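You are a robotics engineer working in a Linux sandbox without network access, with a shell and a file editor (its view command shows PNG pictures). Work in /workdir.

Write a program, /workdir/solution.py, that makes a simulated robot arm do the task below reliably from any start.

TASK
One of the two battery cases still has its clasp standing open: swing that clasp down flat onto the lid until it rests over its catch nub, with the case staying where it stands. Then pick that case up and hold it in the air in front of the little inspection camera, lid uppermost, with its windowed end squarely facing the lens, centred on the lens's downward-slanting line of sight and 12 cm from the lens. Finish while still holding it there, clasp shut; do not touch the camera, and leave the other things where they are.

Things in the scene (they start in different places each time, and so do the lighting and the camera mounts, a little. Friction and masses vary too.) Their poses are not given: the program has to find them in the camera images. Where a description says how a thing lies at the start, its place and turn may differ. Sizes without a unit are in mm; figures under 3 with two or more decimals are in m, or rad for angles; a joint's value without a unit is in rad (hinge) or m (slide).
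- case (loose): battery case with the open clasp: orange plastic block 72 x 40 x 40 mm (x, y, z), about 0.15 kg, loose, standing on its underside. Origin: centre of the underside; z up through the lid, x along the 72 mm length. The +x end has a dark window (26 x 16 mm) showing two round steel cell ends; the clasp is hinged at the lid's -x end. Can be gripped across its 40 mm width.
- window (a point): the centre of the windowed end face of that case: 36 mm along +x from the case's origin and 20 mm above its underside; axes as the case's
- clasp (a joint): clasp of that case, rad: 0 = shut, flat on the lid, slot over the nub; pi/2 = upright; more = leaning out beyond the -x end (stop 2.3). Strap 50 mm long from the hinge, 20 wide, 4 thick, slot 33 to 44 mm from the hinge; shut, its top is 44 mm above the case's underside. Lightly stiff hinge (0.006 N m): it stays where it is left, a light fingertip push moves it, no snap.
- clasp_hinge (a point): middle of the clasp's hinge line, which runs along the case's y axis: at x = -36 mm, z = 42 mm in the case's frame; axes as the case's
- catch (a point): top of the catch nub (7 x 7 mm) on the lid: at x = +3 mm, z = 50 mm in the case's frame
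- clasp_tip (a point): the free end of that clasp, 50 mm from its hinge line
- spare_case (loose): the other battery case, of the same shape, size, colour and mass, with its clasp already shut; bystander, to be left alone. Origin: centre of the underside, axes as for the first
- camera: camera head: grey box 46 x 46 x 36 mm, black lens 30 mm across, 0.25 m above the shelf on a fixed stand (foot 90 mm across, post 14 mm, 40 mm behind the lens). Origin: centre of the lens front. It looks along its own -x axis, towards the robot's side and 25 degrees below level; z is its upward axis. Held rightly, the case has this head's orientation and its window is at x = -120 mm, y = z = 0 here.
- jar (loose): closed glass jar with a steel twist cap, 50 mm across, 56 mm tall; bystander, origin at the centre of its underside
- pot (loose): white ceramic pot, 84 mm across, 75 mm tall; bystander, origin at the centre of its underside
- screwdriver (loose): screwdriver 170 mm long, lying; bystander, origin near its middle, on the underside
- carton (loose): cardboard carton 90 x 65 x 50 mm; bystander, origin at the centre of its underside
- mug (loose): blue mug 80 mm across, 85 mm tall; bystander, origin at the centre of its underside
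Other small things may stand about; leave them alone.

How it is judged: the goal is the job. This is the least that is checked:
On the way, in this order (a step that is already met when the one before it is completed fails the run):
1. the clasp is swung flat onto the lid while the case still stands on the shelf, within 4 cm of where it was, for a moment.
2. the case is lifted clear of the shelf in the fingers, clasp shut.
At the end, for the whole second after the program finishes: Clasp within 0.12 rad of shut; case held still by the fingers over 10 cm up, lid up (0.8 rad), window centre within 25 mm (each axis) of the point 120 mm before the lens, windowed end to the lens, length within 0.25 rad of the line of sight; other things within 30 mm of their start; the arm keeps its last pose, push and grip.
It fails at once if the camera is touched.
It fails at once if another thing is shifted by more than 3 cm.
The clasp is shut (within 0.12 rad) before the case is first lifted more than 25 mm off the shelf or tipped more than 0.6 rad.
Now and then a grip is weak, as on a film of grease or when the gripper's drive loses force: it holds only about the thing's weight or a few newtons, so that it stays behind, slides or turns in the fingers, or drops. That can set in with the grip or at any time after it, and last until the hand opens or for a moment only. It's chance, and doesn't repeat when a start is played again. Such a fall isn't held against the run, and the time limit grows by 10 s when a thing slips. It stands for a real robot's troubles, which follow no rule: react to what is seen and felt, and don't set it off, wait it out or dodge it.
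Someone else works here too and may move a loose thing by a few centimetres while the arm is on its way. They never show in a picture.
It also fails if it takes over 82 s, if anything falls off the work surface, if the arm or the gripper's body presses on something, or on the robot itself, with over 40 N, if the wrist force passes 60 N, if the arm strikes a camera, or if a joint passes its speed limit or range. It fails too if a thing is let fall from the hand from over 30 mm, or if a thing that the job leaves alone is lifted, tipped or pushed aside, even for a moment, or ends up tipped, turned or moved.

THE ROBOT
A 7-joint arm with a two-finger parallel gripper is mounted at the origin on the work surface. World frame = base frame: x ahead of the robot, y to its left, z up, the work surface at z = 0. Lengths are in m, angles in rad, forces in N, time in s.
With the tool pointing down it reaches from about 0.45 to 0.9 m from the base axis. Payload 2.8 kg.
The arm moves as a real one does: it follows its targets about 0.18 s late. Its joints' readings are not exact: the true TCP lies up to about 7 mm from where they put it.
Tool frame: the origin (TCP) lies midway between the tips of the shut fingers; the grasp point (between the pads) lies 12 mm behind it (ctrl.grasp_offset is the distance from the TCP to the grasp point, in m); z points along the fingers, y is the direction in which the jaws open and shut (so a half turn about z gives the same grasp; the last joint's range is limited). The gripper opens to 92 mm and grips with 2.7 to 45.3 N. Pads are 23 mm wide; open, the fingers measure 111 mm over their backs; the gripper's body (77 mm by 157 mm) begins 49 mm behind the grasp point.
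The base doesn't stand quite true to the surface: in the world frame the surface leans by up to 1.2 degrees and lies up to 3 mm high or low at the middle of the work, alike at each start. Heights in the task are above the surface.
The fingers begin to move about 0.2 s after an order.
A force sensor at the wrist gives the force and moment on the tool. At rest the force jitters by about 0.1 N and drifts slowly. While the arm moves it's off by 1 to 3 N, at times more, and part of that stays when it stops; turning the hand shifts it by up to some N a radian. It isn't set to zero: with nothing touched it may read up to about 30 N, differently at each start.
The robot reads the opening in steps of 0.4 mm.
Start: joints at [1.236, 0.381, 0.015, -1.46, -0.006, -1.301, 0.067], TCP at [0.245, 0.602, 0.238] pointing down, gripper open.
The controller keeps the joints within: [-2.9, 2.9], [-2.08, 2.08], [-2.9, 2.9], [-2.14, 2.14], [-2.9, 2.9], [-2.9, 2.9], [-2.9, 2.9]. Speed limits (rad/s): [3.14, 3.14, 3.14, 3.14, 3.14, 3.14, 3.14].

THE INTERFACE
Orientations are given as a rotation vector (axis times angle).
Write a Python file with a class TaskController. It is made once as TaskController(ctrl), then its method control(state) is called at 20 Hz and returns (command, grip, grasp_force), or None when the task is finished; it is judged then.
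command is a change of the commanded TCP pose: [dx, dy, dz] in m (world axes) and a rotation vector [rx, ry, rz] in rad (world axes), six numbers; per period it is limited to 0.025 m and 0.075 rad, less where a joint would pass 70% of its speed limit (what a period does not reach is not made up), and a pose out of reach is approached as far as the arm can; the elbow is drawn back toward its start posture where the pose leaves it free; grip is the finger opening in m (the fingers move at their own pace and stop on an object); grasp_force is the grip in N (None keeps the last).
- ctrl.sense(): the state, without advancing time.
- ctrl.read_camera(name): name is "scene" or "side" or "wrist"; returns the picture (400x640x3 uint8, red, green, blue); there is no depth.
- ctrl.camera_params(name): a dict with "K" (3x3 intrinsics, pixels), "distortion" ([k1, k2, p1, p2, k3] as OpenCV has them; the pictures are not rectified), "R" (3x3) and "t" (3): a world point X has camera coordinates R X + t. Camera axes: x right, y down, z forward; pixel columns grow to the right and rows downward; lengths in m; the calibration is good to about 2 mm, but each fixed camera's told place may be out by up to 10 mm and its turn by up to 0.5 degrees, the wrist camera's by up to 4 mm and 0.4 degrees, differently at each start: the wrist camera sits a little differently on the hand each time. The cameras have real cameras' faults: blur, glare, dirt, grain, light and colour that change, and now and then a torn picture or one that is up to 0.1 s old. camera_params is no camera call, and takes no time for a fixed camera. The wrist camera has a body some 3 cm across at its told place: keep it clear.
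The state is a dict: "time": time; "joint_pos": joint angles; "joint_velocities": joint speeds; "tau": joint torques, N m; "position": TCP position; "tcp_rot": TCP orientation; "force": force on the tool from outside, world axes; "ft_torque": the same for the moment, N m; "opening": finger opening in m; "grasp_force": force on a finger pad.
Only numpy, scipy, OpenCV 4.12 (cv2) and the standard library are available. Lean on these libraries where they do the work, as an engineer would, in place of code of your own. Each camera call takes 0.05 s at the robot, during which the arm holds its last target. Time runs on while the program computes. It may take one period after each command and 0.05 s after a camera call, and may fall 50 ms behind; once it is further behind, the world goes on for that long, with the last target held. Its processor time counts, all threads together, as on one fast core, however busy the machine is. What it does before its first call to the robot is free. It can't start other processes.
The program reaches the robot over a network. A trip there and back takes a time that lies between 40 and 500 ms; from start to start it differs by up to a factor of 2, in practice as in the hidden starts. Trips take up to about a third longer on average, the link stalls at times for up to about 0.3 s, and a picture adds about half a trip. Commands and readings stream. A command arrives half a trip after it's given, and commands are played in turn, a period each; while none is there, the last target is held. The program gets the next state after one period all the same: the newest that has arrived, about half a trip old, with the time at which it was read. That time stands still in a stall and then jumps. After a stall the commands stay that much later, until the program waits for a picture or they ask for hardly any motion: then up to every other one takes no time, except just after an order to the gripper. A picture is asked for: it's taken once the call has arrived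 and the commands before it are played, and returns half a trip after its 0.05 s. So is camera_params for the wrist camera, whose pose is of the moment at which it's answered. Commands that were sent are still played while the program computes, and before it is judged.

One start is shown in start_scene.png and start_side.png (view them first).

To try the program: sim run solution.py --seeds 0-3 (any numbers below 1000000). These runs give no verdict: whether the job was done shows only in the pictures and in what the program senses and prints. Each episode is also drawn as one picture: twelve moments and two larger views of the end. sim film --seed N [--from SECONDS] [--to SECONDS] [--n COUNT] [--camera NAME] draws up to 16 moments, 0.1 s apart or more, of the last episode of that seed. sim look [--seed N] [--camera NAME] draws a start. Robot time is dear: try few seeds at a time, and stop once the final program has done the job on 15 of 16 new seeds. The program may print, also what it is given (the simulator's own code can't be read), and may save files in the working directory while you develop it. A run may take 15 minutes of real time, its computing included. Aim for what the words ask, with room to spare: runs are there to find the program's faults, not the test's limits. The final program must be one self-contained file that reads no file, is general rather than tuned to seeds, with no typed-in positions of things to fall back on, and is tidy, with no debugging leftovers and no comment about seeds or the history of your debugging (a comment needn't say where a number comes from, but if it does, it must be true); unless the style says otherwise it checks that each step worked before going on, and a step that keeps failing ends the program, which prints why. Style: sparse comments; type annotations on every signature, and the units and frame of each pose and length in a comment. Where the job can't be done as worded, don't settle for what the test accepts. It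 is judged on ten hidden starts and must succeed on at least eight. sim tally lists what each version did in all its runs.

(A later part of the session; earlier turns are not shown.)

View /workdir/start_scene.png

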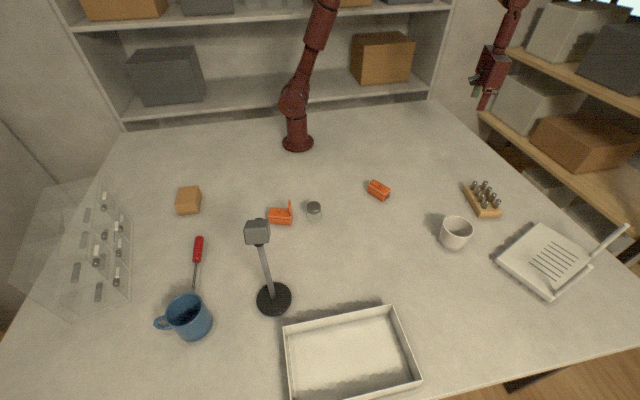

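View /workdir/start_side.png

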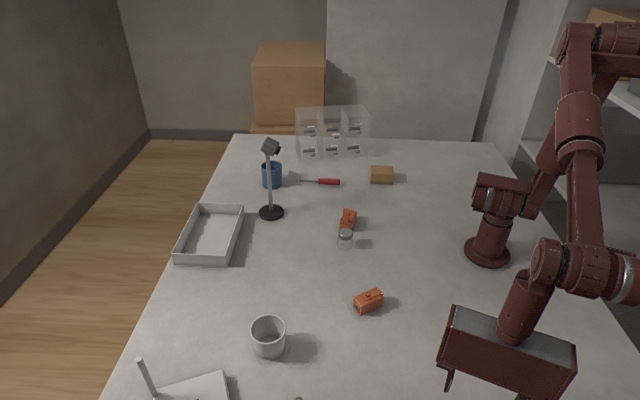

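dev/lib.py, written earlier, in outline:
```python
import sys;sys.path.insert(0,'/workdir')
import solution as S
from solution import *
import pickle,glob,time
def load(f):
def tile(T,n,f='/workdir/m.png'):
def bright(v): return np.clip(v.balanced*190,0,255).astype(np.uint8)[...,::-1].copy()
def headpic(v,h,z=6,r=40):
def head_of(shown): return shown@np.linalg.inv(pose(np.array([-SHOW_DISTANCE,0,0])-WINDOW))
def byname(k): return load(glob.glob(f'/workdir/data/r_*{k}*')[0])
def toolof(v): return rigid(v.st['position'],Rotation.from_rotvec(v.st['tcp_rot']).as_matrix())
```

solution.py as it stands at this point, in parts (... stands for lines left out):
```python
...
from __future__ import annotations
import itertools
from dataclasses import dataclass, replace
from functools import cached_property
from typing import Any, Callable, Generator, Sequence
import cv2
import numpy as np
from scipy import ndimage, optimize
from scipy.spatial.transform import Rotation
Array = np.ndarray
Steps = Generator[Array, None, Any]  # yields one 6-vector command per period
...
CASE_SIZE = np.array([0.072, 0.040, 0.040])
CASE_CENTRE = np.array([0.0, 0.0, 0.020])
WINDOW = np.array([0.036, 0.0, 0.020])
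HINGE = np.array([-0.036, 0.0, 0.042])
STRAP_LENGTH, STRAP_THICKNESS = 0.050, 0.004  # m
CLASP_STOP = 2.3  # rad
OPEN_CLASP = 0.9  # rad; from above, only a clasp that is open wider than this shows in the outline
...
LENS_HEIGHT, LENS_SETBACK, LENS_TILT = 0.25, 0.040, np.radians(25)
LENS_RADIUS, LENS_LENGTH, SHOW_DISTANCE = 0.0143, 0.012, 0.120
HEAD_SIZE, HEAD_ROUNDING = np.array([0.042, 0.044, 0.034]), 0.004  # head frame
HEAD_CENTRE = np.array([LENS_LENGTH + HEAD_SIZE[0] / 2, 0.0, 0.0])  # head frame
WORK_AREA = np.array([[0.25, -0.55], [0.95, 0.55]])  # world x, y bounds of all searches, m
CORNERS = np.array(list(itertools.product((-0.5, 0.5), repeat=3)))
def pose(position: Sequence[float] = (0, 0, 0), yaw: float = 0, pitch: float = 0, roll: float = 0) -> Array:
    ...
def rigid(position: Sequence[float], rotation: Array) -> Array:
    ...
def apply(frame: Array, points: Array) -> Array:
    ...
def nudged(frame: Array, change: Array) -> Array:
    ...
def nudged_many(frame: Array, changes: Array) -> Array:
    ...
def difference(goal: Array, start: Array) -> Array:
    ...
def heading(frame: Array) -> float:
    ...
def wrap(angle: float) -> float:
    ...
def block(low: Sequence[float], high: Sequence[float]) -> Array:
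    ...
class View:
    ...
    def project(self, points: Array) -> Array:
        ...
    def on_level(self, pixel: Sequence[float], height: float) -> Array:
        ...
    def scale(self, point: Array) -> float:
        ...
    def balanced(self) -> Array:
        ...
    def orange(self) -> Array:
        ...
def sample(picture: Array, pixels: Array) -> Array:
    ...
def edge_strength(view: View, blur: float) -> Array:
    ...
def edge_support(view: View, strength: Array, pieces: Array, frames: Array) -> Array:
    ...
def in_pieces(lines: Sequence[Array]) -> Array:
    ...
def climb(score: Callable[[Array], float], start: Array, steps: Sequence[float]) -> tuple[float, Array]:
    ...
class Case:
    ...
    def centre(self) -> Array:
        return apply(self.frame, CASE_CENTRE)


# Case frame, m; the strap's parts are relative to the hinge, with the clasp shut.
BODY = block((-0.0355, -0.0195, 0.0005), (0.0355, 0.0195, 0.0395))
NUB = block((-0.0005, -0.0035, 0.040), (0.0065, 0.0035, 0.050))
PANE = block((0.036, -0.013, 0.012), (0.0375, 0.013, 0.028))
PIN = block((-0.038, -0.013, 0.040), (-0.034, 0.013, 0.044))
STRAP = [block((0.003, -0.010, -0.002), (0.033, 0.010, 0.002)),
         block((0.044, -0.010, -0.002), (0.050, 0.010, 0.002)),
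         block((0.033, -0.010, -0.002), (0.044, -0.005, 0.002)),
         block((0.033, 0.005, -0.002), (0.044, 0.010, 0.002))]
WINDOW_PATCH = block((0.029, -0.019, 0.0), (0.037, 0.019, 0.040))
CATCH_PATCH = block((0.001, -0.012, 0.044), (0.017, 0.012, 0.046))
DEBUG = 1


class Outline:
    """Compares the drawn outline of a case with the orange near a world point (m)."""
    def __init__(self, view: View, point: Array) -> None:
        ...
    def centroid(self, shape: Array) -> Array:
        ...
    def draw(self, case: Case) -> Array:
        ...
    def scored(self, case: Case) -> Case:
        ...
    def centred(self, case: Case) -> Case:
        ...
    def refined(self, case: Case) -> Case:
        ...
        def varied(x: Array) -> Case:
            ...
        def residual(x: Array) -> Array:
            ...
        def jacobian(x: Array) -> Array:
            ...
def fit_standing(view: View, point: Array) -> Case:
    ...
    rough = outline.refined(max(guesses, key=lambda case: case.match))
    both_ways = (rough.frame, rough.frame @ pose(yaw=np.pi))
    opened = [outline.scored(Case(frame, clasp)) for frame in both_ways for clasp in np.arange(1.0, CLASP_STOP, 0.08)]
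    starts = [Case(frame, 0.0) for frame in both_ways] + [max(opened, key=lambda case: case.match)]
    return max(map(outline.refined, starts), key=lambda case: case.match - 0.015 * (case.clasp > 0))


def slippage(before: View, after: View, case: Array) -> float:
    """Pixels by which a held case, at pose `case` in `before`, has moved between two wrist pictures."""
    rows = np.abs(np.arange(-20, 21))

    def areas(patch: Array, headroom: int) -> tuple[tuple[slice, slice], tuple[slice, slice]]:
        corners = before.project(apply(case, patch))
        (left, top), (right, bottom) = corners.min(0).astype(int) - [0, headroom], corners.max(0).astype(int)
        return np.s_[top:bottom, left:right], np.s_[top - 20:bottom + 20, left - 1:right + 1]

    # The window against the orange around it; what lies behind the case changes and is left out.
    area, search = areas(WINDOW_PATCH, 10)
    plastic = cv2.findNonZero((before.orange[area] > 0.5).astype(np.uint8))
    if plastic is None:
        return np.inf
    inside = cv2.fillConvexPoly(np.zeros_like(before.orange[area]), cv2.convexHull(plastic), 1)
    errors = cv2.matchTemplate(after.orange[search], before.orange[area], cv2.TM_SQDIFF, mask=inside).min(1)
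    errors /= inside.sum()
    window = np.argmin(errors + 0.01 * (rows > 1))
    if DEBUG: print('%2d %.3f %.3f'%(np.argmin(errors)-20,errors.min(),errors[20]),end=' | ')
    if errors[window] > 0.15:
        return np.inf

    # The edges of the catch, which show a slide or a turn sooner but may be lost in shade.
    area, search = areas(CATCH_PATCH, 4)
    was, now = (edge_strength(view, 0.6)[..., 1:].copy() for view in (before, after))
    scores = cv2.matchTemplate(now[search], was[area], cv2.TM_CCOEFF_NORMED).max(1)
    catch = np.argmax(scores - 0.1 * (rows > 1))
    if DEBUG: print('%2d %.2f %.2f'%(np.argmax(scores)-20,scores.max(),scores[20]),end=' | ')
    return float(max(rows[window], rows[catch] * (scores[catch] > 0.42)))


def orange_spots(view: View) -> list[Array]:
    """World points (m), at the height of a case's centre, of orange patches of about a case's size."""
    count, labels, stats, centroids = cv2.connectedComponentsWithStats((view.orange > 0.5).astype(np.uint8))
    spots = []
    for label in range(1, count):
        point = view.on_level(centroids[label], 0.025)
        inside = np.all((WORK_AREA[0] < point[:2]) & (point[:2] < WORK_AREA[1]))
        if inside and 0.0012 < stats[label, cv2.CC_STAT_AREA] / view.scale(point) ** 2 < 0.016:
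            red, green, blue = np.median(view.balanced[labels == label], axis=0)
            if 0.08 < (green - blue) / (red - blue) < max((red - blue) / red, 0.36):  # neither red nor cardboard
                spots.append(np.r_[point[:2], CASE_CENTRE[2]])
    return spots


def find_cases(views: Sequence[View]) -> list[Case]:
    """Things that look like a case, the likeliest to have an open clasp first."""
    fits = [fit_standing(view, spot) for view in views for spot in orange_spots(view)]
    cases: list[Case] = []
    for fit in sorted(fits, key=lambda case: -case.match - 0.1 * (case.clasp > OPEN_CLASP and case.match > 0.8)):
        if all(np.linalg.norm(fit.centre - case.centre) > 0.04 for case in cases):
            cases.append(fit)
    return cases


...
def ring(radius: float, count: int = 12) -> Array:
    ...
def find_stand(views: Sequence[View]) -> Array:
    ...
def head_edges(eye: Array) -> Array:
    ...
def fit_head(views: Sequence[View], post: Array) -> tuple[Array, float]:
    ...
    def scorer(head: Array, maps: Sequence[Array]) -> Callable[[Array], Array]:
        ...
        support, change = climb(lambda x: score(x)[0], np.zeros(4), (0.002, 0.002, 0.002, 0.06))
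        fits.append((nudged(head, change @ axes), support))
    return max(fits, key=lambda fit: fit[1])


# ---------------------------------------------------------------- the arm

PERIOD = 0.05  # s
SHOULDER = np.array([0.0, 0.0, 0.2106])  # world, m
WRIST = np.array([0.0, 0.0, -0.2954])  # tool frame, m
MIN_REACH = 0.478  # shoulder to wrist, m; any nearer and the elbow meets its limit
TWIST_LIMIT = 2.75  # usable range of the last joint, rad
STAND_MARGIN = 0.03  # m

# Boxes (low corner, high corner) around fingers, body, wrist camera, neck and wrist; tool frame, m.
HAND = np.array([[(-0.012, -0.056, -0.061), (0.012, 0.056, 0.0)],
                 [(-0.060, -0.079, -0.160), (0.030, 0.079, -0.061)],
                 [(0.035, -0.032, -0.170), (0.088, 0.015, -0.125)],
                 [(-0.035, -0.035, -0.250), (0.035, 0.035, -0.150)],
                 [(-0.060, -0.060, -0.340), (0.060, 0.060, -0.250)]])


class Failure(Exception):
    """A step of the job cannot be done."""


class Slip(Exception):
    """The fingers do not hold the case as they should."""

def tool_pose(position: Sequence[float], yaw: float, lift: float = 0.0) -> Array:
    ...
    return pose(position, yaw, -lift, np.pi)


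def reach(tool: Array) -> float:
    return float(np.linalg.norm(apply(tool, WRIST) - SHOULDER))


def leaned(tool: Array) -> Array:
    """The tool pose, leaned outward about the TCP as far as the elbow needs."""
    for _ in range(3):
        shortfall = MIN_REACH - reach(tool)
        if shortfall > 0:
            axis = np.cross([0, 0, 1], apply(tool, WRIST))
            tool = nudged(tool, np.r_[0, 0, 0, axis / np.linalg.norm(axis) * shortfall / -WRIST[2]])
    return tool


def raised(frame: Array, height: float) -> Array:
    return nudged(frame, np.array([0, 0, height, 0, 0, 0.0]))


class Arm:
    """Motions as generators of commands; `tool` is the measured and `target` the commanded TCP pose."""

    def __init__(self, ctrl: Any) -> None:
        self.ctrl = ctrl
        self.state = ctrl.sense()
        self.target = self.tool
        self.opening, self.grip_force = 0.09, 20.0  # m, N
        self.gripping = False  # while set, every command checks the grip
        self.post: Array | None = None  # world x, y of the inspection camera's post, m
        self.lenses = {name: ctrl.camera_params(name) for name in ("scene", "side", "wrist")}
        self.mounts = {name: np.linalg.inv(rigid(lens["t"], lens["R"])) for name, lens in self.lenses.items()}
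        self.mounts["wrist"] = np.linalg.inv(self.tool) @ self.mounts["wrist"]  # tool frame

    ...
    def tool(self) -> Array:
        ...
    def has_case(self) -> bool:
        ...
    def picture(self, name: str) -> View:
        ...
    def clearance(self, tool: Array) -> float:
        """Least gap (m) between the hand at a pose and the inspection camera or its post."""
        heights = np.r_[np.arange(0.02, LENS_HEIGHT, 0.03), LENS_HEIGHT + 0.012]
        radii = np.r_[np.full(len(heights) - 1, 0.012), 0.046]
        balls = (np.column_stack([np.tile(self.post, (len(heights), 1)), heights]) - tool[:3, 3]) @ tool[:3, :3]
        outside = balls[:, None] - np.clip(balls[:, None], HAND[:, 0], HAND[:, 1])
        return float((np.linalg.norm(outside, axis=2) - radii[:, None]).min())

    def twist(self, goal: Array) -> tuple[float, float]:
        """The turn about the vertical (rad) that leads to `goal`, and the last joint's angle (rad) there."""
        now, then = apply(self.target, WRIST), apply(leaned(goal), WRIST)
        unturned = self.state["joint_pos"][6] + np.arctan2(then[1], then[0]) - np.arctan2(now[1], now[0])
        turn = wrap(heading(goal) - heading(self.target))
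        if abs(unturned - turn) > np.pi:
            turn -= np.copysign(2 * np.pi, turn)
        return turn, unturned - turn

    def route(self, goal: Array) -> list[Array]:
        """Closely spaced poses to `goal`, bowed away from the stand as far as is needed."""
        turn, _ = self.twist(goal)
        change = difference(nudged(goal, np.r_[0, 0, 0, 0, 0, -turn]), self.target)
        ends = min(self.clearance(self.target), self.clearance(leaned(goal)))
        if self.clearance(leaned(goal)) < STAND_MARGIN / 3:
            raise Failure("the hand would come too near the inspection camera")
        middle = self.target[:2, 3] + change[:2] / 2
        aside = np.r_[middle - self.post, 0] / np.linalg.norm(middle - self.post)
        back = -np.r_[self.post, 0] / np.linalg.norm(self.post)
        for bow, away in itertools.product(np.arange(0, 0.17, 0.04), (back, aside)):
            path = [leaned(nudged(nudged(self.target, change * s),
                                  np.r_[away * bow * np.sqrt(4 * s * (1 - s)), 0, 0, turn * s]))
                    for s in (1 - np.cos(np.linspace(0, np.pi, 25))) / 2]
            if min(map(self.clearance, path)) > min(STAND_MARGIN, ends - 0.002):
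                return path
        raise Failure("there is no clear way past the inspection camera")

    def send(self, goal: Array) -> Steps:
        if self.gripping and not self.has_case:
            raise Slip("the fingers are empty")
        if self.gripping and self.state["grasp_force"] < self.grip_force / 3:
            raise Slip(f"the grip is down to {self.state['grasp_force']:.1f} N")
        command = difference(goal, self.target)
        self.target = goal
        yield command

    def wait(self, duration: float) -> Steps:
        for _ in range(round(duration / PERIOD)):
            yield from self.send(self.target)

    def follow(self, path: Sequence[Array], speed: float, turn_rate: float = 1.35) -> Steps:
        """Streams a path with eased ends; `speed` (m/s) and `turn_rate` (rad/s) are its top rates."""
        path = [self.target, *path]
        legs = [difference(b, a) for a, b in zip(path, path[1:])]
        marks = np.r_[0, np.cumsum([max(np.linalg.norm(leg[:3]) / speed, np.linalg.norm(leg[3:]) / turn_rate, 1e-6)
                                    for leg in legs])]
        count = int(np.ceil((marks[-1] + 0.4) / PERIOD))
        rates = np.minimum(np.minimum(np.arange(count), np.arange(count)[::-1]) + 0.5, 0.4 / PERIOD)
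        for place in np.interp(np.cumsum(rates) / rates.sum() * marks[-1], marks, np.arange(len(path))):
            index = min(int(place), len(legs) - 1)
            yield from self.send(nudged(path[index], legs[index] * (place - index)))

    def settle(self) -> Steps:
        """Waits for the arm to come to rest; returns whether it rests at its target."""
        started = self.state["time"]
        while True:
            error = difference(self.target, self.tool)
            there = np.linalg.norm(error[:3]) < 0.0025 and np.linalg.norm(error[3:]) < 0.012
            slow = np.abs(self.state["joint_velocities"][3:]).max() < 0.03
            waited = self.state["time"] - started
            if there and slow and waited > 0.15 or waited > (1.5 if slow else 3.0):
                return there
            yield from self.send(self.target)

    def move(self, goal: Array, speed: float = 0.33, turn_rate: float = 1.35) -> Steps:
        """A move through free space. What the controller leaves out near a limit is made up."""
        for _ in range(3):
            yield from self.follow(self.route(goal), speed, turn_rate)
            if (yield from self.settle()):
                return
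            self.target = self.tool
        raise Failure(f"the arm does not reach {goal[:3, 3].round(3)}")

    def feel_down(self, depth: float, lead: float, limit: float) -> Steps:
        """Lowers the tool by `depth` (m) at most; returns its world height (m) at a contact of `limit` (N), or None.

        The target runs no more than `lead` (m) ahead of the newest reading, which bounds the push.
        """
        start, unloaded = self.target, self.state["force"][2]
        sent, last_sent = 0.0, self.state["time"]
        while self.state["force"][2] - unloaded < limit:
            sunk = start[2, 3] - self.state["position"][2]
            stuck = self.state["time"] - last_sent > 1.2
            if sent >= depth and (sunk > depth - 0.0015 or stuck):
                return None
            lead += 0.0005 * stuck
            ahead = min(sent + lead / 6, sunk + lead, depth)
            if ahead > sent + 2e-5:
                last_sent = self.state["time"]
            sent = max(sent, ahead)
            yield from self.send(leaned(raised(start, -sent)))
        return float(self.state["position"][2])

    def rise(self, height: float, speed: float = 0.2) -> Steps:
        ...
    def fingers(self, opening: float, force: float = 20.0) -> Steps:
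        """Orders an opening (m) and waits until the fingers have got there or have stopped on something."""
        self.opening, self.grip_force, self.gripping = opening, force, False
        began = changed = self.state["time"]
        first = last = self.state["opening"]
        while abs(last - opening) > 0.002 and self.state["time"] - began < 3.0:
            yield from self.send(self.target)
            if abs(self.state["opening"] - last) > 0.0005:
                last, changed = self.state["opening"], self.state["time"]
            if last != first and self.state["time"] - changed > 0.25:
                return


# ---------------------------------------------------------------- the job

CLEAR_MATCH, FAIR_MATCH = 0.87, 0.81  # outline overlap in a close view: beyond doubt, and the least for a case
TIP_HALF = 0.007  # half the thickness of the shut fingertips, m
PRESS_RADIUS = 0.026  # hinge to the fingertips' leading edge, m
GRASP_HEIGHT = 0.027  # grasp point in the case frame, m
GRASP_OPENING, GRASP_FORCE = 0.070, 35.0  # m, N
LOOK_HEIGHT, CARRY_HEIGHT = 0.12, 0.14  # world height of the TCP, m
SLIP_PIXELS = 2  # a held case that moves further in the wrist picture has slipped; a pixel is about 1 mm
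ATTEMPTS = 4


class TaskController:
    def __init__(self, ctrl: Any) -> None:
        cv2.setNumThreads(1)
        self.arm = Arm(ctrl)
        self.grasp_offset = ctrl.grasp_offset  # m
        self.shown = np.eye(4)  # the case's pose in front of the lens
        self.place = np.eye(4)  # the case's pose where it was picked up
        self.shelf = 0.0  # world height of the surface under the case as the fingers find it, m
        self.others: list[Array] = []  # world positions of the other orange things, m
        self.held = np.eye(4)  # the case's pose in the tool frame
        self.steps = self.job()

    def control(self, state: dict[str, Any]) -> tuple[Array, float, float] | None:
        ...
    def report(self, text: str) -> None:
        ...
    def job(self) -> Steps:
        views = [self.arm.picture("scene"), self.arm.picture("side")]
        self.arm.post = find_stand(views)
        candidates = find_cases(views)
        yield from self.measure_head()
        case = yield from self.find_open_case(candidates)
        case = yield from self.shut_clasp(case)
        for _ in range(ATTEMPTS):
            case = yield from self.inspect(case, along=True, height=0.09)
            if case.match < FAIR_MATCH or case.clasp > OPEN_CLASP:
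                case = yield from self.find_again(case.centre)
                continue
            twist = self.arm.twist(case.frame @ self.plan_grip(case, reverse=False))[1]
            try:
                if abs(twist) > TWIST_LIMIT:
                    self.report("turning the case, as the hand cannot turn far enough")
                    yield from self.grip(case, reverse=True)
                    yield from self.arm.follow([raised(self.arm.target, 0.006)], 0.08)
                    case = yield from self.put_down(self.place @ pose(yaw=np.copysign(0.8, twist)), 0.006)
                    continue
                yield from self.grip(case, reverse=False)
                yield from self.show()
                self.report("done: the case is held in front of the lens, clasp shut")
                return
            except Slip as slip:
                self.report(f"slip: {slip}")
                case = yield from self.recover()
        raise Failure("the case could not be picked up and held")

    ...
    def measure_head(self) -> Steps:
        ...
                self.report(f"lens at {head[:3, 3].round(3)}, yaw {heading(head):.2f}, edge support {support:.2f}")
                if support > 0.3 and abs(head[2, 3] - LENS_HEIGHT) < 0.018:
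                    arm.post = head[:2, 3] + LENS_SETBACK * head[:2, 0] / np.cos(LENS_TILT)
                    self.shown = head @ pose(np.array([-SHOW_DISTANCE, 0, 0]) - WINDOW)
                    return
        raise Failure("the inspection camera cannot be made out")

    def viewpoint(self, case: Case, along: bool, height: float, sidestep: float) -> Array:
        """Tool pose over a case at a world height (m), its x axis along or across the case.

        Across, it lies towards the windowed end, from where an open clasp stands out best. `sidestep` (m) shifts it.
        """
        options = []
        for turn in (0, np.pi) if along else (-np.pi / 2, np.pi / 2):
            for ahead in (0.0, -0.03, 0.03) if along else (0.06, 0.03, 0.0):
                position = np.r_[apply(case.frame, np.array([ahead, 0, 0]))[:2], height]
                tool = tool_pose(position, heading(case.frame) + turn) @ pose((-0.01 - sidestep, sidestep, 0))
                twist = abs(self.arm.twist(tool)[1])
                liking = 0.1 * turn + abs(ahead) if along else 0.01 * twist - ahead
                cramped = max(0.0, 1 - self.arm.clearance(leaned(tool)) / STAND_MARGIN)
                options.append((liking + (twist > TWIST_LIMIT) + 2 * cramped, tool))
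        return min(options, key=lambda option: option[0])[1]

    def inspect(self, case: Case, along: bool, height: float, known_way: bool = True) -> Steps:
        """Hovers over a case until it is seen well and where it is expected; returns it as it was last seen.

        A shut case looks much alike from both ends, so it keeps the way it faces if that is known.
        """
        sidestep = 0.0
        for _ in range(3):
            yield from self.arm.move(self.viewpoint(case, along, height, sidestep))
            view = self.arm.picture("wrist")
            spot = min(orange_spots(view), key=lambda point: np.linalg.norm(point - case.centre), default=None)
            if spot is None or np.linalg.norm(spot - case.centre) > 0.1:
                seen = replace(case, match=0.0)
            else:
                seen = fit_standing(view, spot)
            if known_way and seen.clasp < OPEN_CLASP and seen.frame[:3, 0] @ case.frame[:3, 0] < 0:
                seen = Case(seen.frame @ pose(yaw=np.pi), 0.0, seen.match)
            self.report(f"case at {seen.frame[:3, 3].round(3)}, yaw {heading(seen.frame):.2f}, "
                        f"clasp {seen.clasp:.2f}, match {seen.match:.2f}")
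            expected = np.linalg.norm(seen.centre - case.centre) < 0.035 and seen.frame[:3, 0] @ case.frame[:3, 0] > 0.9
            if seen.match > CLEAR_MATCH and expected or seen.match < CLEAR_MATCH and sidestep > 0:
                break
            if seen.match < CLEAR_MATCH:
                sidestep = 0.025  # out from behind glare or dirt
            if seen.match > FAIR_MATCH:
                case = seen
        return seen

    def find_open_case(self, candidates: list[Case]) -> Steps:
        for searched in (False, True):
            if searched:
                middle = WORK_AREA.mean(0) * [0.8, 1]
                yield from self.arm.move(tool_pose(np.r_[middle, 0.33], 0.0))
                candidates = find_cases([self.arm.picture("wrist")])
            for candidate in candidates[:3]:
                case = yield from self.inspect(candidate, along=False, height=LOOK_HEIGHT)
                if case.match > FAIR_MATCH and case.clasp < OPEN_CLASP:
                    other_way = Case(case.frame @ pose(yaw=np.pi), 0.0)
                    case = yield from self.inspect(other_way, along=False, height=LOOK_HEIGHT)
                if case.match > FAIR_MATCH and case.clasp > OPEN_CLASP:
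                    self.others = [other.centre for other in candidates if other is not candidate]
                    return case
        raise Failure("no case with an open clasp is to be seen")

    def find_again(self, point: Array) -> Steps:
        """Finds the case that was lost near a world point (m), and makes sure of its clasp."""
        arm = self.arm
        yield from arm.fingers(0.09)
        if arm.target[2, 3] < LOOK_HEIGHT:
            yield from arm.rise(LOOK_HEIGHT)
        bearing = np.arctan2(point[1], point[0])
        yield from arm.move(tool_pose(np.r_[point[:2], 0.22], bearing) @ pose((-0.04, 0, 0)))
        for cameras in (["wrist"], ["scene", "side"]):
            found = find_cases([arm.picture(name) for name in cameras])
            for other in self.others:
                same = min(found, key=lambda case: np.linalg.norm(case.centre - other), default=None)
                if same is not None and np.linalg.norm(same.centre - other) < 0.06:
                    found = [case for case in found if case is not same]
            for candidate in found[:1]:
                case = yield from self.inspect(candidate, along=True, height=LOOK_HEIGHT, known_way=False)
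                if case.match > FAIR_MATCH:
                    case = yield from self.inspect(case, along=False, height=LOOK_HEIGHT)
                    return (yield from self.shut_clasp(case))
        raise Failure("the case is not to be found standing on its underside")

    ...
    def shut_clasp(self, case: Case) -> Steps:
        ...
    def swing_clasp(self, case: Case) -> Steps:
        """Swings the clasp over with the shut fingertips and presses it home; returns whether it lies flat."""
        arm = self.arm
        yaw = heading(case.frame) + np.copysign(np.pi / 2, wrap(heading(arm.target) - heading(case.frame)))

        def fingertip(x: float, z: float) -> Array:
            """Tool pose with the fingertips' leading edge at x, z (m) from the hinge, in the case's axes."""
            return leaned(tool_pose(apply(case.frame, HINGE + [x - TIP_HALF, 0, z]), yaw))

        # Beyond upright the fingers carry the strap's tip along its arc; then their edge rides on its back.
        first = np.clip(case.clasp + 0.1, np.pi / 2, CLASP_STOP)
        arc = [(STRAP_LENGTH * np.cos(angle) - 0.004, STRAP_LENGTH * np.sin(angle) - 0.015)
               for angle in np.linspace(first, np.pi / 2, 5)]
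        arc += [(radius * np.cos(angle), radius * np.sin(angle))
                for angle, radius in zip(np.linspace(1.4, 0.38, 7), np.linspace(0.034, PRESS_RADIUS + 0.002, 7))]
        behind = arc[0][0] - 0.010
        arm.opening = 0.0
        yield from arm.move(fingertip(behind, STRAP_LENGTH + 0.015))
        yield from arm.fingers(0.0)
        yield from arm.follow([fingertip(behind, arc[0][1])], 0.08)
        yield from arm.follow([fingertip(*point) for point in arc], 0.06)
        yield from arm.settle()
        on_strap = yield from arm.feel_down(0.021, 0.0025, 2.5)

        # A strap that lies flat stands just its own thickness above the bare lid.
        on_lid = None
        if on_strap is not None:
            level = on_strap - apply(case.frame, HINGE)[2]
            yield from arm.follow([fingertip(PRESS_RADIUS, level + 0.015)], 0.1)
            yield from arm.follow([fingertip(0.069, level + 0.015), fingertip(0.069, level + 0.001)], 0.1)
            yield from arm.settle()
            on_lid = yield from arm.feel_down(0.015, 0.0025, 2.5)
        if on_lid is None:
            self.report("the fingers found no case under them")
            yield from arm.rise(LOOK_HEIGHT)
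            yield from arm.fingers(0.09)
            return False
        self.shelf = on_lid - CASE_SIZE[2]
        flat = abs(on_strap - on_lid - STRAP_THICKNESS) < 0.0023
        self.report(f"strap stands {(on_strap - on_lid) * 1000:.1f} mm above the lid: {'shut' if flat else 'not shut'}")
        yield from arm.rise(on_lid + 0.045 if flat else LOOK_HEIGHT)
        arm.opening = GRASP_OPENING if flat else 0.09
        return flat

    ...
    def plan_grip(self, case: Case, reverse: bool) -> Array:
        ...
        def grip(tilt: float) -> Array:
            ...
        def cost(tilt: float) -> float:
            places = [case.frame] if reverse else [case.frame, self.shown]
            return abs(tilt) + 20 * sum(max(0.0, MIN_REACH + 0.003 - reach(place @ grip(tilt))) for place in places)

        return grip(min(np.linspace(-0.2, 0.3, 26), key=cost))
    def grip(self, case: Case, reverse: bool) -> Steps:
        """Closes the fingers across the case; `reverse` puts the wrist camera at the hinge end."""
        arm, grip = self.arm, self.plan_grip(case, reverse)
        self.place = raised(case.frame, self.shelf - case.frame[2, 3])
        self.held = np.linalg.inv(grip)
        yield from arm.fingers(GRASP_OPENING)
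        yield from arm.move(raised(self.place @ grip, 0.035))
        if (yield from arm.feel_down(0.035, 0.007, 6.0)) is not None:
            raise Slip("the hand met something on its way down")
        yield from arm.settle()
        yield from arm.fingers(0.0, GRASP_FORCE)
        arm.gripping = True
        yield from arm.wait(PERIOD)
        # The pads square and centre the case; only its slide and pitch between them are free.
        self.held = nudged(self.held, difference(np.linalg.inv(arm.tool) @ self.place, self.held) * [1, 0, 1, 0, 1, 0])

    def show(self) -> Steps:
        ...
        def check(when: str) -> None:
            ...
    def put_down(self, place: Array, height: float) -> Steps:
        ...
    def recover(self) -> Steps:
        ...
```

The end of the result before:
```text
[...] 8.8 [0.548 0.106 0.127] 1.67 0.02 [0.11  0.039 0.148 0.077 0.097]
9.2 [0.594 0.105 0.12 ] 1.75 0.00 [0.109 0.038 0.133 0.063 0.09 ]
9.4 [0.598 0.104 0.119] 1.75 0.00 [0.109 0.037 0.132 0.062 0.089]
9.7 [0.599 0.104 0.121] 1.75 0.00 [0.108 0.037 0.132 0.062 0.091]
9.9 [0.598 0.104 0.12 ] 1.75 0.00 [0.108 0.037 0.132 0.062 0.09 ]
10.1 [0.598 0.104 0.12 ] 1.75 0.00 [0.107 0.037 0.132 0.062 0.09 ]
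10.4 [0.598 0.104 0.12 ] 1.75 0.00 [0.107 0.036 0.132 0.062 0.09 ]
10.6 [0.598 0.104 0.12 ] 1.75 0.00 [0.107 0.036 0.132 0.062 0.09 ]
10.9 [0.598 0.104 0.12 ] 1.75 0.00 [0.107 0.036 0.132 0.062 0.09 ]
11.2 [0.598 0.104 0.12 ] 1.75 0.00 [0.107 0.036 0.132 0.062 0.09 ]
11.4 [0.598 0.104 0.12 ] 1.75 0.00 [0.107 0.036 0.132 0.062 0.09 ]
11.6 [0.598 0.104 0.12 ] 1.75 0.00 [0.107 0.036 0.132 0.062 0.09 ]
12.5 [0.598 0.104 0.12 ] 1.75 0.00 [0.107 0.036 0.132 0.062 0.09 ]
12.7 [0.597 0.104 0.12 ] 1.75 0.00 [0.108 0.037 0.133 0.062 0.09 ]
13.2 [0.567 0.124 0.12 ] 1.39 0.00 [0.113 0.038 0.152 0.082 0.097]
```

```bash
cd /workdir; mkdir -p looks; for s in $(seq 100 159); do f=$(sim look --seed $s --camera scene | awk '{print $2}'); mv $f looks/s$s.png; done; python3 - <<'E'
import sys;sys.path.insert(0,'dev')
from lib import *
V=load(-1)[0][0];R=[]
for s in range(100,160):
    v=View(cv2.imread(f'looks/s{s}.png')[...,::-1].copy(),V.intrinsics,V.camera,V.usable)
    p=find_stand([v]);C=[c for c in find_cases([v]) if c.match>.72 and c.centre[0]>.38][:2]
    R+=[(np.linalg.norm(c.centre[:2]-p).round(3),s,round(c.clasp,1),round(c.match,2),c.centre[:2].round(2),p.round(2)) for c in C]
for r in sorted(R,key=lambda r:r[0])[:24]:print(*r)
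E
```

```text
0.001 152 1.2 0.75 [ 0.71 -0.08] [ 0.7  -0.08]
0.01 159 1.1 0.78 [0.68 0.04] [0.68 0.03]
0.02 109 1.1 0.8 [0.67 0.11] [0.66 0.13]
0.023 113 1.0 0.81 [ 0.67 -0.09] [ 0.65 -0.1 ]
0.124 103 0.0 0.86 [ 0.53 -0.24] [ 0.62 -0.15]
0.136 154 0.0 0.84 [0.54 0.19] [0.63 0.09]
0.139 112 0.0 0.89 [0.48 0.2 ] [0.61 0.16]
0.156 139 0.0 0.88 [0.53 0.19] [0.62 0.06]
0.158 135 0.0 0.89 [ 0.62 -0.28] [ 0.73 -0.16]
0.165 120 0.0 0.87 [ 0.53 -0.18] [ 0.66 -0.07]
0.174 122 0.0 0.85 [ 0.53 -0.16] [ 0.68 -0.07]
0.192 127 1.7 0.87 [0.5  0.15] [0.65 0.03]
0.206 159 2.3 0.79 [0.56 0.2 ] [0.68 0.03]
0.21 147 1.4 0.89 [0.58 0.1 ] [0.79 0.07]
0.225 111 1.7 0.87 [0.51 0.18] [0.66 0.01]
0.227 104 2.2 0.86 [0.52 0.22] [0.66 0.04]
0.233 136 0.0 0.86 [0.54 0.19] [ 0.63 -0.03]
0.235 133 2.3 0.9 [ 0.52 -0.19] [ 0.7  -0.04]
0.236 104 2.3 0.9 [ 0.47 -0.11] [0.66 0.04]
0.236 149 0.0 0.87 [0.51 0.22] [0.66 0.03]
0.255 146 0.0 0.79 [0.54 0.17] [ 0.66 -0.05]
0.256 155 0.0 0.88 [0.49 0.17] [0.74 0.13]
0.262 139 2.2 0.91 [ 0.48 -0.16] [0.62 0.06]
0.263 123 1.5 0.8 [ 0.53 -0.26] [ 0.74 -0.1 ]
```

```bash
cd /workdir; python3 - <<'E'
s=open('dev/p1.py').read()
a=s.index('def slippage');b=s.index('def orange_spots')
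s=s[:a]+'''def has_slipped(before: View, after: View, case: Array) -> bool:
    """Whether a held case, at pose `case` in `before`, has moved by 3 pixels (some 3 mm) between two wrist pictures."""
    def edges(view: View) -> Array:
        return edge_strength(view, 0.6)[..., 1:].copy()

    def colour_steps(view: View) -> Array:
        red, _, blue = cv2.split(cv2.GaussianBlur(view.balanced, (0, 0), 0.7))
        saturation = (red - blue) / (red + 0.05)
        steps = cv2.merge([cv2.Sobel(saturation, -1, 1, 0), cv2.Sobel(saturation, -1, 0, 1)])
        return steps / (np.linalg.norm(steps, axis=2, keepdims=True) + 0.5)

    # Light, glare and background change on the way, so three comparisons vote.
    still, shifted = [], []
    for patch, feature in ((WINDOW_PATCH, edges), (WINDOW_PATCH, colour_steps), (CATCH_PATCH, edges)):
        corners = before.project(apply(case, patch))
        (left, top), (right, bottom) = corners.min(0).astype(int) - [0, 4], corners.max(0).astype(int)
        scores = cv2.matchTemplate(feature(after)[top - 20:bottom + 20, left - 1:right + 1],
                                   feature(before)[top:bottom, left:right], cv2.TM_CCOEFF_NORMED).max(1)
        rows = np.abs(np.arange(-20, 21))
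        still.append(scores[rows <= 1].max())
        shifted.append(scores[rows >= 3].max())
    if DEBUG: print(np.round(still,2),np.round(shifted,2),end=' ')
    return sum(still) < 1.1 or sum(shifted) > sum(still) + 0.12 or shifted[-1] > still[-1] + 0.2


'''+s[b:]
s=s.replace("WINDOW_PATCH = block((0.029, -0.019, 0.0), (0.037, 0.019, 0.040))","WINDOW_PATCH = block((0.029, -0.019, 0.0), (0.037, 0.019, 0.040))")
s=s.replace('''def find_cases(views: Sequence[View]) -> list[Case]:
    """Things that look like a case, the likeliest to have an open clasp first."""
    fits = [fit_standing(view, spot) for view in views for spot in orange_spots(view)]''','''def find_cases(views: Sequence[View], post: Array) -> list[Case]:
    """Things that look like a case, the likeliest to have an open clasp first; none by the post (world x, y, m)."""
    fits = [fit_standing(view, spot) for view in views for spot in orange_spots(view)
            if np.linalg.norm(spot[:2] - post) > 0.06]''')
open('dev/p1.py','w').write(s)

s=open('dev/p2.py').read()
a=s.index('# Boxes (low');b=s.index('class Failure')
s=s[:a]+'''MAX_DODGE = 0.35  # most that the hand leans away from the stand, rad

# Boxes (low corner, high corner) around fingers, body, the body's bulge, wrist camera, neck and wrist; tool frame, m.
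HAND = np.array([[(-0.012, -0.056, -0.061), (0.012, 0.056, 0.0)],
                 [(-0.030, -0.079, -0.160), (0.030, 0.079, -0.061)],
                 [(-0.060, -0.079, -0.120), (0.0, 0.079, -0.061)],
                 [(0.030, -0.030, -0.165), (0.086, 0.010, -0.122)],
                 [(-0.030, -0.030, -0.250), (0.030, 0.030, -0.160)],
                 [(-0.060, -0.060, -0.340), (0.060, 0.060, -0.250)]])


'''+s[b:]
s=s.replace("# m\n\nMAX_DODGE","# m\nMAX_DODGE")
a=s.index('def leaned');b=s.index('def raised')
s=s[:a]+'''def leaned(tool: Array, towards: Array, angle: float) -> Array:
    """The tool pose, leaned about the TCP by `angle` (rad) so that the wrist moves along a level world direction."""
    axis = np.array([-towards[1], towards[0], 0.0]) / np.linalg.norm(towards[:2])
    return nudged(tool, np.r_[0, 0, 0, axis * angle])


'''+s[b:]
import re
head,tail=s[:s.index('class Arm')],s[s.index('class Arm'):]
a=tail.index('class TaskController') if False else tail.index('# ---------------------------------------------------------------- the job')
arm,job=tail[:a],tail[a:]
arm=arm.replace('leaned(','self.eased(');job=job.replace('leaned(','self.arm.eased(')
arm=arm.replace('''    def twist(self''','''    def eased(self, tool: Array) -> Array:
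        """The tool pose, leaned about the TCP as far as the stand and then the elbow call for."""
        dodge = 0.0
        for _ in range(4):
            step = min((STAND_MARGIN - self.clearance(tool)) / 0.16, MAX_DODGE - dodge)
            if step <= 0:
                break
            tool, dodge = leaned(tool, tool[:2, 3] - self.post, step), dodge + step
        for _ in range(3):
            if reach(tool) < MIN_REACH:
                tool = leaned(tool, apply(tool, WRIST), (MIN_REACH - reach(tool)) / -WRIST[2])
        return tool

    def twist(self''')
arm=arm.replace('''        self.target = self.tool
        self.opening''','''        self.target = self.aim = self.tool
        self.opening''')
arm=arm.replace('''    """Motions as generators of commands; `tool` is the measured and `target` the commanded TCP pose."""''','''    """Motions as generators of commands.

    `tool` is the measured TCP pose, `aim` the wanted one, and `target` the commanded one: the aim, eased.
    """''')
a=arm.index('    def twist');b=arm.index('    def settle')
arm=arm[:a]+'''    def twist(self, goal: Array) -> tuple[float, float]:
        """The turn about the vertical (rad) that leads to `goal`, and the last joint's angle (rad) there."""
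        now, then = apply(self.target, WRIST), apply(self.eased(goal), WRIST)
        unturned = self.state["joint_pos"][6] + np.arctan2(then[1], then[0]) - np.arctan2(now[1], now[0])
        turn = wrap(heading(goal) - heading(self.aim))
        if abs(unturned - turn) > np.pi:
            turn -= np.copysign(2 * np.pi, turn)
        return turn, unturned - turn

    def route(self, goal: Array) -> list[Array]:
        """Closely spaced poses to `goal`, bowed away from the stand as far as is needed."""
        turn, _ = self.twist(goal)
        change = difference(nudged(goal, np.r_[0, 0, 0, 0, 0, -turn]), self.aim)
        middle = self.aim[:2, 3] + change[:2] / 2
        aside = np.r_[middle - self.post, 0] / np.linalg.norm(middle - self.post)
        back = -np.r_[self.post, 0] / np.linalg.norm(self.post)
        needed = min(0.7 * STAND_MARGIN, self.clearance(self.target) - 0.003, self.clearance(self.eased(goal)) - 0.003)
        for bow, away in itertools.product(np.arange(0, 0.17, 0.04), (back, aside)):
            path = [nudged(nudged(self.aim, change * s), np.r_[away * bow * np.sin(np.pi * s), 0, 0, turn * s])
                    for s in np.linspace(0, 1, 21)]
            if all(self.clearance(self.eased(tool)) > needed for tool in path):
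                return path
        raise Failure("there is no clear way past the inspection camera")

    def send(self, aim: Array) -> Steps:
        self.watch()
        target = self.eased(aim)
        if self.clearance(target) < min(0.008, self.clearance(self.target)):
            raise Failure("the hand would come too near the inspection camera")
        command = difference(target, self.target)
        self.aim, self.target = aim, target
        yield command

    def wait(self, duration: float) -> Steps:
        for _ in range(round(duration / PERIOD)):
            yield from self.send(self.aim)

    def follow(self, path: Sequence[Array], speed: float, turn_rate: float = 1.35) -> Steps:
        """Streams a path with gentle ends; `speed` (m/s) and `turn_rate` (rad/s) are its top rates."""
        path = [self.aim, *path]
        legs = [difference(b, a) for a, b in itertools.pairwise(path)]
        eased = np.array([difference(b, a) for a, b in itertools.pairwise(map(self.eased, path))])
        durations = np.maximum(np.linalg.norm(eased[:, :3], axis=1) / speed,
                               np.linalg.norm(eased[:, 3:], axis=1) / turn_rate)
        marks = np.r_[0, np.cumsum(durations + 1e-6)]
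        ticks = np.arange(np.ceil((marks[-1] + RAMP) / PERIOD))
        rates = np.minimum(np.minimum(ticks, ticks[::-1]) + 0.5, RAMP / PERIOD)
        for place in np.interp(np.cumsum(rates) / rates.sum() * marks[-1], marks, np.arange(len(path))):
            index = min(int(place), len(legs) - 1)
            yield from self.send(nudged(path[index], legs[index] * (place - index)))

'''+arm[b:]
arm=arm.replace("yield from self.send(self.target)","yield from self.send(self.aim)")
arm=arm.replace("            self.target = self.tool\n","            self.target = self.aim = self.tool\n")
arm=arm.replace('start, unloaded = self.target,','start, unloaded = self.aim,').replace("self.send(self.eased(raised(start, -sent)))","self.send(raised(start, -sent))")
arm=arm.replace("self.follow([self.eased(raised(self.target, height - self.target[2, 3]))], speed)","self.follow([raised(self.aim, step) for step in np.linspace(0, height - self.aim[2, 3], 8)], speed)")
arm=arm.replace('''        self.gripping = False  # while set, every command checks the grip
        self.post: Array | None = None  # world x, y of the inspection camera's post, m
''','''        self.post = np.full(2, np.nan)  # world x, y of the inspection camera's post, m
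''').replace("def __init__(self, ctrl: Any) -> None:\n        self.ctrl = ctrl\n","def __init__(self, ctrl: Any, watch: Callable[[], None]) -> None:\n        self.ctrl, self.watch = ctrl, watch  # `watch` is called before each command and may raise\n")
arm=arm.replace("self.opening, self.grip_force, self.gripping = opening, force, False","self.opening, self.grip_force = opening, force")
head=head.replace("PERIOD = 0.05  # s","PERIOD, RAMP = 0.05, 0.4  # control period, and the time in which a move gathers speed, s")

job=job.replace("self.arm = Arm(ctrl)","self.arm = Arm(ctrl, self.watch_grip)")
job=job.replace("        self.steps = self.job()","        self.gripping = False\n        self.steps = self.job()")
job=job.replace("find_cases(views)","find_cases(views, self.arm.post)").replace('find_cases([self.arm.picture("wrist")])','find_cases([self.arm.picture("wrist")], self.arm.post)').replace("for name in cameras])","for name in cameras], arm.post)")
job=job.replace("SLIP_PIXELS = 2  # a held case that moves further in the wrist picture has slipped; a pixel is about 1 mm\n","LAST_REGRIP = 64.0  # s; after this there is no time to set the case down and fetch it again\n")
job=job.replace("self.arm.follow([raised(self.arm.target, 0.006)], 0.08)","self.arm.follow([raised(self.arm.aim, 0.006)], 0.08)")
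job=job.replace("        return self.arm.eased(tool_pose(apply(case.frame, HINGE + [x - TIP_HALF, 0, z]), yaw))","        return tool_pose(apply(case.frame, HINGE + [x - TIP_HALF, 0, z]), yaw)")
job=job.replace("heading(arm.target)","heading(arm.aim)")
a=job.index('    def viewpoint');b=job.index('    def inspect')
job=job[:a]+'''    def viewpoint(self, case: Case, along: bool, height: float, sidestep: float) -> Array:
        """Tool pose over a case at a world height (m), its x axis along or across the case.

        Across, it lies towards the windowed end, from where an open clasp stands out best, and it is turned
        the way that leaves most room for swinging the clasp. `sidestep` (m) shifts it.
        """
        def above(ahead: float, turn: float) -> Array:
            return tool_pose(np.r_[apply(case.frame, np.array([ahead, 0, 0]))[:2], height], heading(case.frame) + turn)

        def cramp(tool: Array) -> float:
            return max(0.0, 1 - self.arm.clearance(tool) / STAND_MARGIN)

        options = []
        for turn in (0, np.pi) if along else (-np.pi / 2, np.pi / 2):
            for ahead in (0.0, -0.03, 0.03) if along else (0.06, 0.03, 0.0, -0.03):
                tool = above(ahead, turn) @ pose((-0.01 - sidestep, sidestep, 0))
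                twist = abs(self.arm.twist(tool)[1])
                if along:
                    cost = 0.1 * turn + abs(ahead)
                else:
                    cost = 0.01 * twist - ahead + 0.1 * (cramp(above(-0.085, turn)) + cramp(above(0.03, turn)))
                options.append((cost + 0.02 * cramp(tool) + cramp(self.arm.eased(tool)) + (twist > TWIST_LIMIT), tool))
        return min(options, key=lambda option: option[0])[1]

'''+job[b:]
job=job.replace('''        yield from arm.fingers(0.09)
        if arm.target[2, 3] < LOOK_HEIGHT:
            yield from arm.rise(LOOK_HEIGHT)
''','''        yield from arm.rise(max(arm.aim[2, 3], LOOK_HEIGHT))
        arm.opening = WIDE_OPENING
''')
job=job.replace("fingers(0.09)","fingers(WIDE_OPENING)").replace("else 0.09\n","else WIDE_OPENING\n").replace("GRASP_OPENING, GRASP_FORCE = 0.070, 35.0  # m, N","GRASP_OPENING, GRASP_FORCE = 0.070, 35.0  # m, N")
head=head.replace("STAND_MARGIN = 0.03  # m","WIDE_OPENING = 0.09  # m\nSTAND_MARGIN = 0.03  # m");arm=arm.replace("self.grip_force = 0.09, 20.0","self.grip_force = WIDE_OPENING, 20.0")
job=job.replace('''            return abs(tilt) + 20 * sum(max(0.0, MIN_REACH + 0.003 - reach(place @ grip(tilt))) for place in places)

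        return grip(min(np.linspace(-0.2, 0.3, 26), key=cost))''','''            tools = [place @ grip(tilt) for place in places]
            return abs(tilt) + 20 * sum(max(0.0, MIN_REACH + 0.003 - reach(tool))
                                        + max(0.0, STAND_MARGIN - self.arm.clearance(tool)) for tool in tools)

        return grip(min(np.linspace(-0.1, 0.3, 21), key=cost))''')
job=job.replace("        arm.gripping = True\n","        self.gripping = True\n")
a=job.index('    def show')
job=job[:a]+'''    def watch_grip(self) -> None:
        if self.gripping and not self.arm.has_case:
            raise Slip("the case is not between the fingers")
        if self.gripping and self.arm.state["grasp_force"] < GRASP_FORCE / 3 and self.arm.state["time"] < LAST_REGRIP:
            raise Slip(f"the grip is down to {self.arm.state['grasp_force']:.1f} N")

    def show(self) -> Steps:
        """Carries the case to the lens, watching it in the fingers; returns whether it has stayed put in them."""
        arm = self.arm
        last, last_pose, steady = arm.picture("wrist"), arm.tool @ self.held, True
        for when, motion in (("as it left the shelf", arm.rise(arm.aim[2, 3] + 0.018, 0.08)),
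                             ("as it was lifted", arm.rise(CARRY_HEIGHT)),
                             ("on the way to the lens", arm.move(self.shown @ np.linalg.inv(self.held), 0.2, 1.0)),
                             ("in front of the lens", arm.wait(0.3))):
            yield from motion
            view = arm.picture("wrist")
            if has_slipped(last, view, last_pose):
                if arm.state["time"] < LAST_REGRIP:
                    raise Slip(f"the case moved in the fingers {when}")
                steady = False
            if DEBUG: self.report(when)
            last, last_pose = view, arm.tool @ self.held
        self.watch_grip()
        return steady

    def put_down(self, place: Array, height: float) -> Steps:
        """Stands the held case at a pose, feeling for the surface from `height` (m) above it, and lets go."""
        arm = self.arm
        goal = place @ np.linalg.inv(self.held)
        if np.linalg.norm((arm.aim - goal)[:2, 3]) > 0.03:
            yield from arm.move(raised(goal, CARRY_HEIGHT - goal[2, 3]), 0.25, 1.0)
        height = np.clip(arm.aim[2, 3] - goal[2, 3], 0.0, height)
        yield from arm.move(raised(goal, height), 0.15, 1.0)
        yield from arm.feel_down(height + 0.003, 0.005, 4.0)
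        yield from arm.follow([raised(arm.aim, max(0.0, arm.tool[2, 3] - arm.aim[2, 3]))], 0.1)
        self.gripping = False
        yield from arm.fingers(GRASP_OPENING)
        yield from arm.rise(0.09)
        return Case(place, 0.0)

    def recover(self) -> Steps:
        """Sets the case down for a fresh grip, or finds it where it fell; returns it standing."""
        arm = self.arm
        was_gripping, self.gripping, lost_at = self.gripping, False, arm.tool[:3, 3]
        yield from arm.wait(0.3)
        yield from arm.settle()
        if was_gripping and arm.has_case:
            return (yield from self.put_down(self.place, 0.025))
        if was_gripping and arm.state["opening"] > 0.003:  # caught askew, or by the clasp
            lost_at = (yield from self.put_down(self.place, 0.07)).centre
        return (yield from self.find_again(lost_at))
'''
job=job.replace('''                yield from self.show()
                self.report("done: the case is held in front of the lens, clasp shut")
''','''                if not (yield from self.show()):
                    raise Failure("the case is at the lens, but has moved in the fingers too late for a fresh grip")
                self.report("done: the case is held in front of the lens, clasp shut")
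''')
open('dev/p2.py','w').write(head+arm+job)
E
cat dev/p1.py dev/p2.py > solution.py
cat > dev/kin.py <<'E'
"""Kinematic stand-in: true poses instead of vision, DLS IK, no dynamics."""
import sys;sys.path.insert(0,'dev')
from lib import *
import io,contextlib
OFF=np.array([[0,0,.1053],[0,.0335,.1053],[0,.0335,.2438],[0,-.0339,.2438],[0,-.0339,.2419],[0,-.02,.2419],[0,-.02,.1477],[0,0,.1477]])
AX=np.array([[0,0,1],[0,1,0],[0,0,1],[0,-1,0],[0,0,1],[0,-1,0],[0,0,1.]]);Q0=np.array([1.236,.381,.015,-1.46,-.006,-1.301,.067]);LIM=np.array([2.9,2.08,2.9,2.14,2.9,2.9,2.9])
def fk(q):
    R=np.eye(3);p=OFF[0].copy();P=[];A=[]
    for i in range(7):
        P.append(p.copy());A.append(R@AX[i]);R=R@cv2.Rodrigues(AX[i]*q[i])[0];p=p+R@OFF[i+1]
    return R@np.diag([-1,-1,1.]),p,P,A
def fk(q):
    R=np.eye(3);p=np.array([0,0,.2106]);P=[];A=[]
    for i,o in enumerate([(0,0,0),(0,.067,.4876),(0,0,0),(0,-.0678,.4838),(0,-.04,0),(0,0,.2954),(0,0,0)]):
        if i==2: pass
        P.append(p.copy());A.append(R@AX[i]);R=R@cv2.Rodrigues(AX[i]*q[i])[0];p=p+R@np.array(o)
    return R@np.diag([-1,-1,1.]),p,P,A
class Ctrl:
    grasp_offset=.0115
    def __init__(s): s.q=Q0.copy();s.t=0;s.op=.09;s.f=0;s.gf=0
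    def sense(s):
        R,p,*_=fk(s.q);return dict(time=s.t,joint_pos=s.q.copy(),joint_velocities=np.zeros(7),position=p,tcp_rot=Rotation.from_matrix(R).as_rotvec(),force=np.array([0,0,s.f]),opening=s.op,grasp_force=35)
    def camera_params(s,n): return dict(R=np.eye(3),t=np.zeros(3))
    def step(s,c):
        c=c.copy();s.clip=max(np.linalg.norm(c[:3])/.025,np.linalg.norm(c[3:])/.075)
        R,p,*_=fk(s.q);G=nudged(rigid(p,R),c)
        for k in range(3):
            R,p,P,A=fk(s.q);J=np.array([np.r_[np.cross(a,p-o),a] for a,o in zip(A,P)]).T;Ji=J.T@np.linalg.inv(J@J.T+1e-5*np.eye(6))
            s.q=np.clip(s.q+Ji@difference(G,rigid(p,R))+(k==0)*(np.eye(7)-Ji@J)@((Q0-s.q)*[0,0,.1,0,0,0,0]),-LIM,LIM)
        s.t+=.05
def trial(seed):
    g=np.random.default_rng(seed)
    while 1:
        post=g.uniform([.6,-.16],[.79,.22]);c=g.uniform([.42,.05],[.6,.35])*[1,g.choice([-1,1])]
        if .17<np.linalg.norm(c-post)<(.2 if seed%2 else 1) and np.linalg.norm(c)>.45 and np.linalg.norm(post)>.62:break
    case=Case(pose(np.r_[c,0],g.uniform(-np.pi,np.pi)),g.uniform(1.45,2.25),.95);head=pose(np.r_[post,.25],g.uniform(-.3,.3))@pose((-.04,0,0),pitch=-LENS_TILT)
    W=dict(case=case);ct=Ctrl()
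    S.find_stand=lambda v:post;S.find_cases=lambda v,p:[W['case']];S.fit_head=lambda v,p:(head,.5);S.orange_spots=lambda v:[W['case'].centre];S.fit_standing=lambda v,p:replace(W['case']);S.has_slipped=lambda *a:False
    Arm.picture=lambda s,n:None
    T=TaskController(ct);out=io.StringIO();m=1;clip=0;held=None;qm=np.zeros(7);dod=0
    with contextlib.redirect_stdout(out):
      while 1:
        r=T.control(ct.sense())
        if r is None or ct.t>90:break
        ct.step(r[0]);R,p,*_=fk(ct.q);tool=rigid(p,R);m=min(m,T.arm.clearance(tool));clip=max(clip,ct.clip);qm=np.maximum(qm,abs(ct.q))
        l=apply(np.linalg.inv(W['case'].frame),p)
        if r[1]==0 and l[2]<.03 and held is None: held=np.linalg.inv(tool)@W['case'].frame
        if r[1]>0: held=None
        if held is not None: W['case']=Case(tool@held,0,.95)
        ct.op=r[1] if held is None else .04
        top=.044 if l[0]<.014 else .04;ct.f=max(0,top-l[2])*5500 if ct.op==0 and abs(l[0])<.036 else 0
        if ct.f>0:W['case'].clasp=0
    e=difference(W['case'].frame,T.shown);last=out.getvalue().strip().split('\n')[-1]
    bad='done' not in last or m<.018 or clip>1 or np.linalg.norm(e[:3])>.004 or np.linalg.norm(e[3:])>.04
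    if bad:print(seed,c.round(2),post.round(2),'yaw %.2f clear %.3f clip %.2f q4 %.2f q7 %.2f'%(heading(case.frame),m,clip,qm[3],qm[6]),e.round(3),'turn' if 'turning' in out.getvalue() else '',last,flush=True)
    return bad
if __name__=='__main__':
    import multiprocessing as mp
    print(fk(Q0)[1]);print(sum(mp.Pool(4).map(trial,range(int(sys.argv[1])))))
E
OMP_NUM_THREADS=1 python3 dev/kin.py 200
```

```text
[0.245  0.6019 0.2383]
15 [0.6  0.14] [ 0.7  -0.03] yaw -0.04 clear 0.022 clip 1.41 q4 2.12 q7 1.25 [-0.     0.     0.001 -0.    -0.    -0.   ]   21.8 s  done: the case is held in front of the lens, clasp shut
30 [ 0.44 -0.23] [0.64 0.  ] yaw 2.31 clear 0.083 clip 0.88 q4 2.14 q7 2.69 [-0.001  0.     0.001 -0.019  0.101  0.   ]   24.4 s  done: the case is held in front of the lens, clasp shut
43 [0.47 0.18] [0.64 0.13] yaw -0.31 clear 0.027 clip 1.19 q4 2.13 q7 0.85 [-0.001 -0.     0.001 -0.005  0.024 -0.   ]   21.3 s  done: the case is held in front of the lens, clasp shut
5 [0.45 0.17] [0.64 0.15] yaw -2.68 clear 0.030 clip 0.89 q4 2.14 q7 2.34 [ 0.001  0.001 -0.002 -0.084  0.061 -0.03 ] turn  32.7 s  done: the case is held in front of the lens, clasp shut
34 [ 0.46 -0.25] [0.6  0.17] yaw 1.81 clear 0.077 clip 0.87 q4 2.14 q7 2.20 [-0.002  0.007  0.001  0.009  0.003  0.004]   29.3 s  done: the case is held in front of the lens, clasp shut
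36 [0.58 0.17] [ 0.63 -0.01] yaw 0.07 clear 0.028 clip 1.03 q4 2.10 q7 1.29 [-0.    -0.     0.001 -0.     0.    -0.   ]   22.2 s  done: the case is held in front of the lens, clasp shut
79 [ 0.49 -0.08] [0.62 0.02] yaw 0.76 clear 0.030 clip 0.89 q4 2.12 q7 0.84 [-0.002 -0.    -0.    -0.     0.157  0.   ]   20.7 s  done: the case is held in front of the lens, clasp shut
70 [0.48 0.34] [0.67 0.12] yaw -0.26 clear 0.029 clip 1.07 q4 2.11 q7 1.19 [-0.     0.     0.001 -0.    -0.     0.   ]   20.8 s  done: the case is held in front of the lens, clasp shut
73 [ 0.58 -0.07] [0.61 0.1 ] yaw -0.65 clear 0.028 clip 1.07 q4 2.14 q7 2.26 [-0.     0.     0.001  0.     0.    -0.   ]   22.8 s  done: the case is held in front of the lens, clasp shut
121 [0.59 0.18] [ 0.63 -0.01] yaw -1.39 clear 0.023 clip 0.95 q4 2.12 q7 1.71 [-0.001 -0.     0.    -0.004  0.075 -0.   ]   21.8 s  done: the case is held in front of the lens, clasp shut
136 [ 0.44 -0.16] [ 0.62 -0.13] yaw 0.04 clear 0.028 clip 0.95 q4 2.12 q7 1.30 [-0.001  0.     0.     0.013  0.062 -0.001]   21.7 s  done: the case is held in front of the lens, clasp shut
137 [0.43 0.13] [0.6  0.18] yaw 0.20 clear 0.030 clip 0.90 q4 2.12 q7 1.42 [-0.002 -0.001 -0.    -0.042  0.131 -0.001]   20.6 s  done: the case is held in front of the lens, clasp shut
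138 [0.52 0.33] [0.71 0.14] yaw 0.58 clear 0.028 clip 1.11 q4 2.05 q7 1.51 [-0.     0.     0.001 -0.    -0.    -0.   ]   21.9 s  done: the case is held in front of the lens, clasp shut
129 [0.49 0.22] [0.64 0.1 ] yaw -1.14 clear 0.030 clip 0.87 q4 2.12 q7 1.63 [-0.001 -0.     0.    -0.01   0.063 -0.   ]   21.5 s  done: the case is held in front of the lens, clasp shut
197 [0.55 0.19] [0.63 0.03] yaw 0.00 clear 0.024 clip 1.14 q4 2.10 q7 1.17 [-0.     0.     0.001  0.     0.     0.   ]   22.1 s  done: the case is held in front of the lens, clasp shut
161 [0.46 0.19] [0.63 0.14] yaw 0.24 clear 0.027 clip 0.91 q4 2.13 q7 1.93 [-0.002 -0.    -0.    -0.029  0.113  0.003]   21.1 s  done: the case is held in front of the lens, clasp shut
187 [ 0.51 -0.14] [ 0.65 -0.03] yaw 0.48 clear 0.030 clip 0.88 q4 2.14 q7 0.94 [-0.001  0.     0.    -0.004  0.044 -0.001]   21.3 s  done: the case is held in front of the lens, clasp shut
191 [0.54 0.21] [0.67 0.08] yaw 0.30 clear 0.029 clip 1.06 q4 2.13 q7 1.42 [-0.     0.     0.001 -0.     0.    -0.   ]   21.9 s  done: the case is held in front of the lens, clasp shut
18
```

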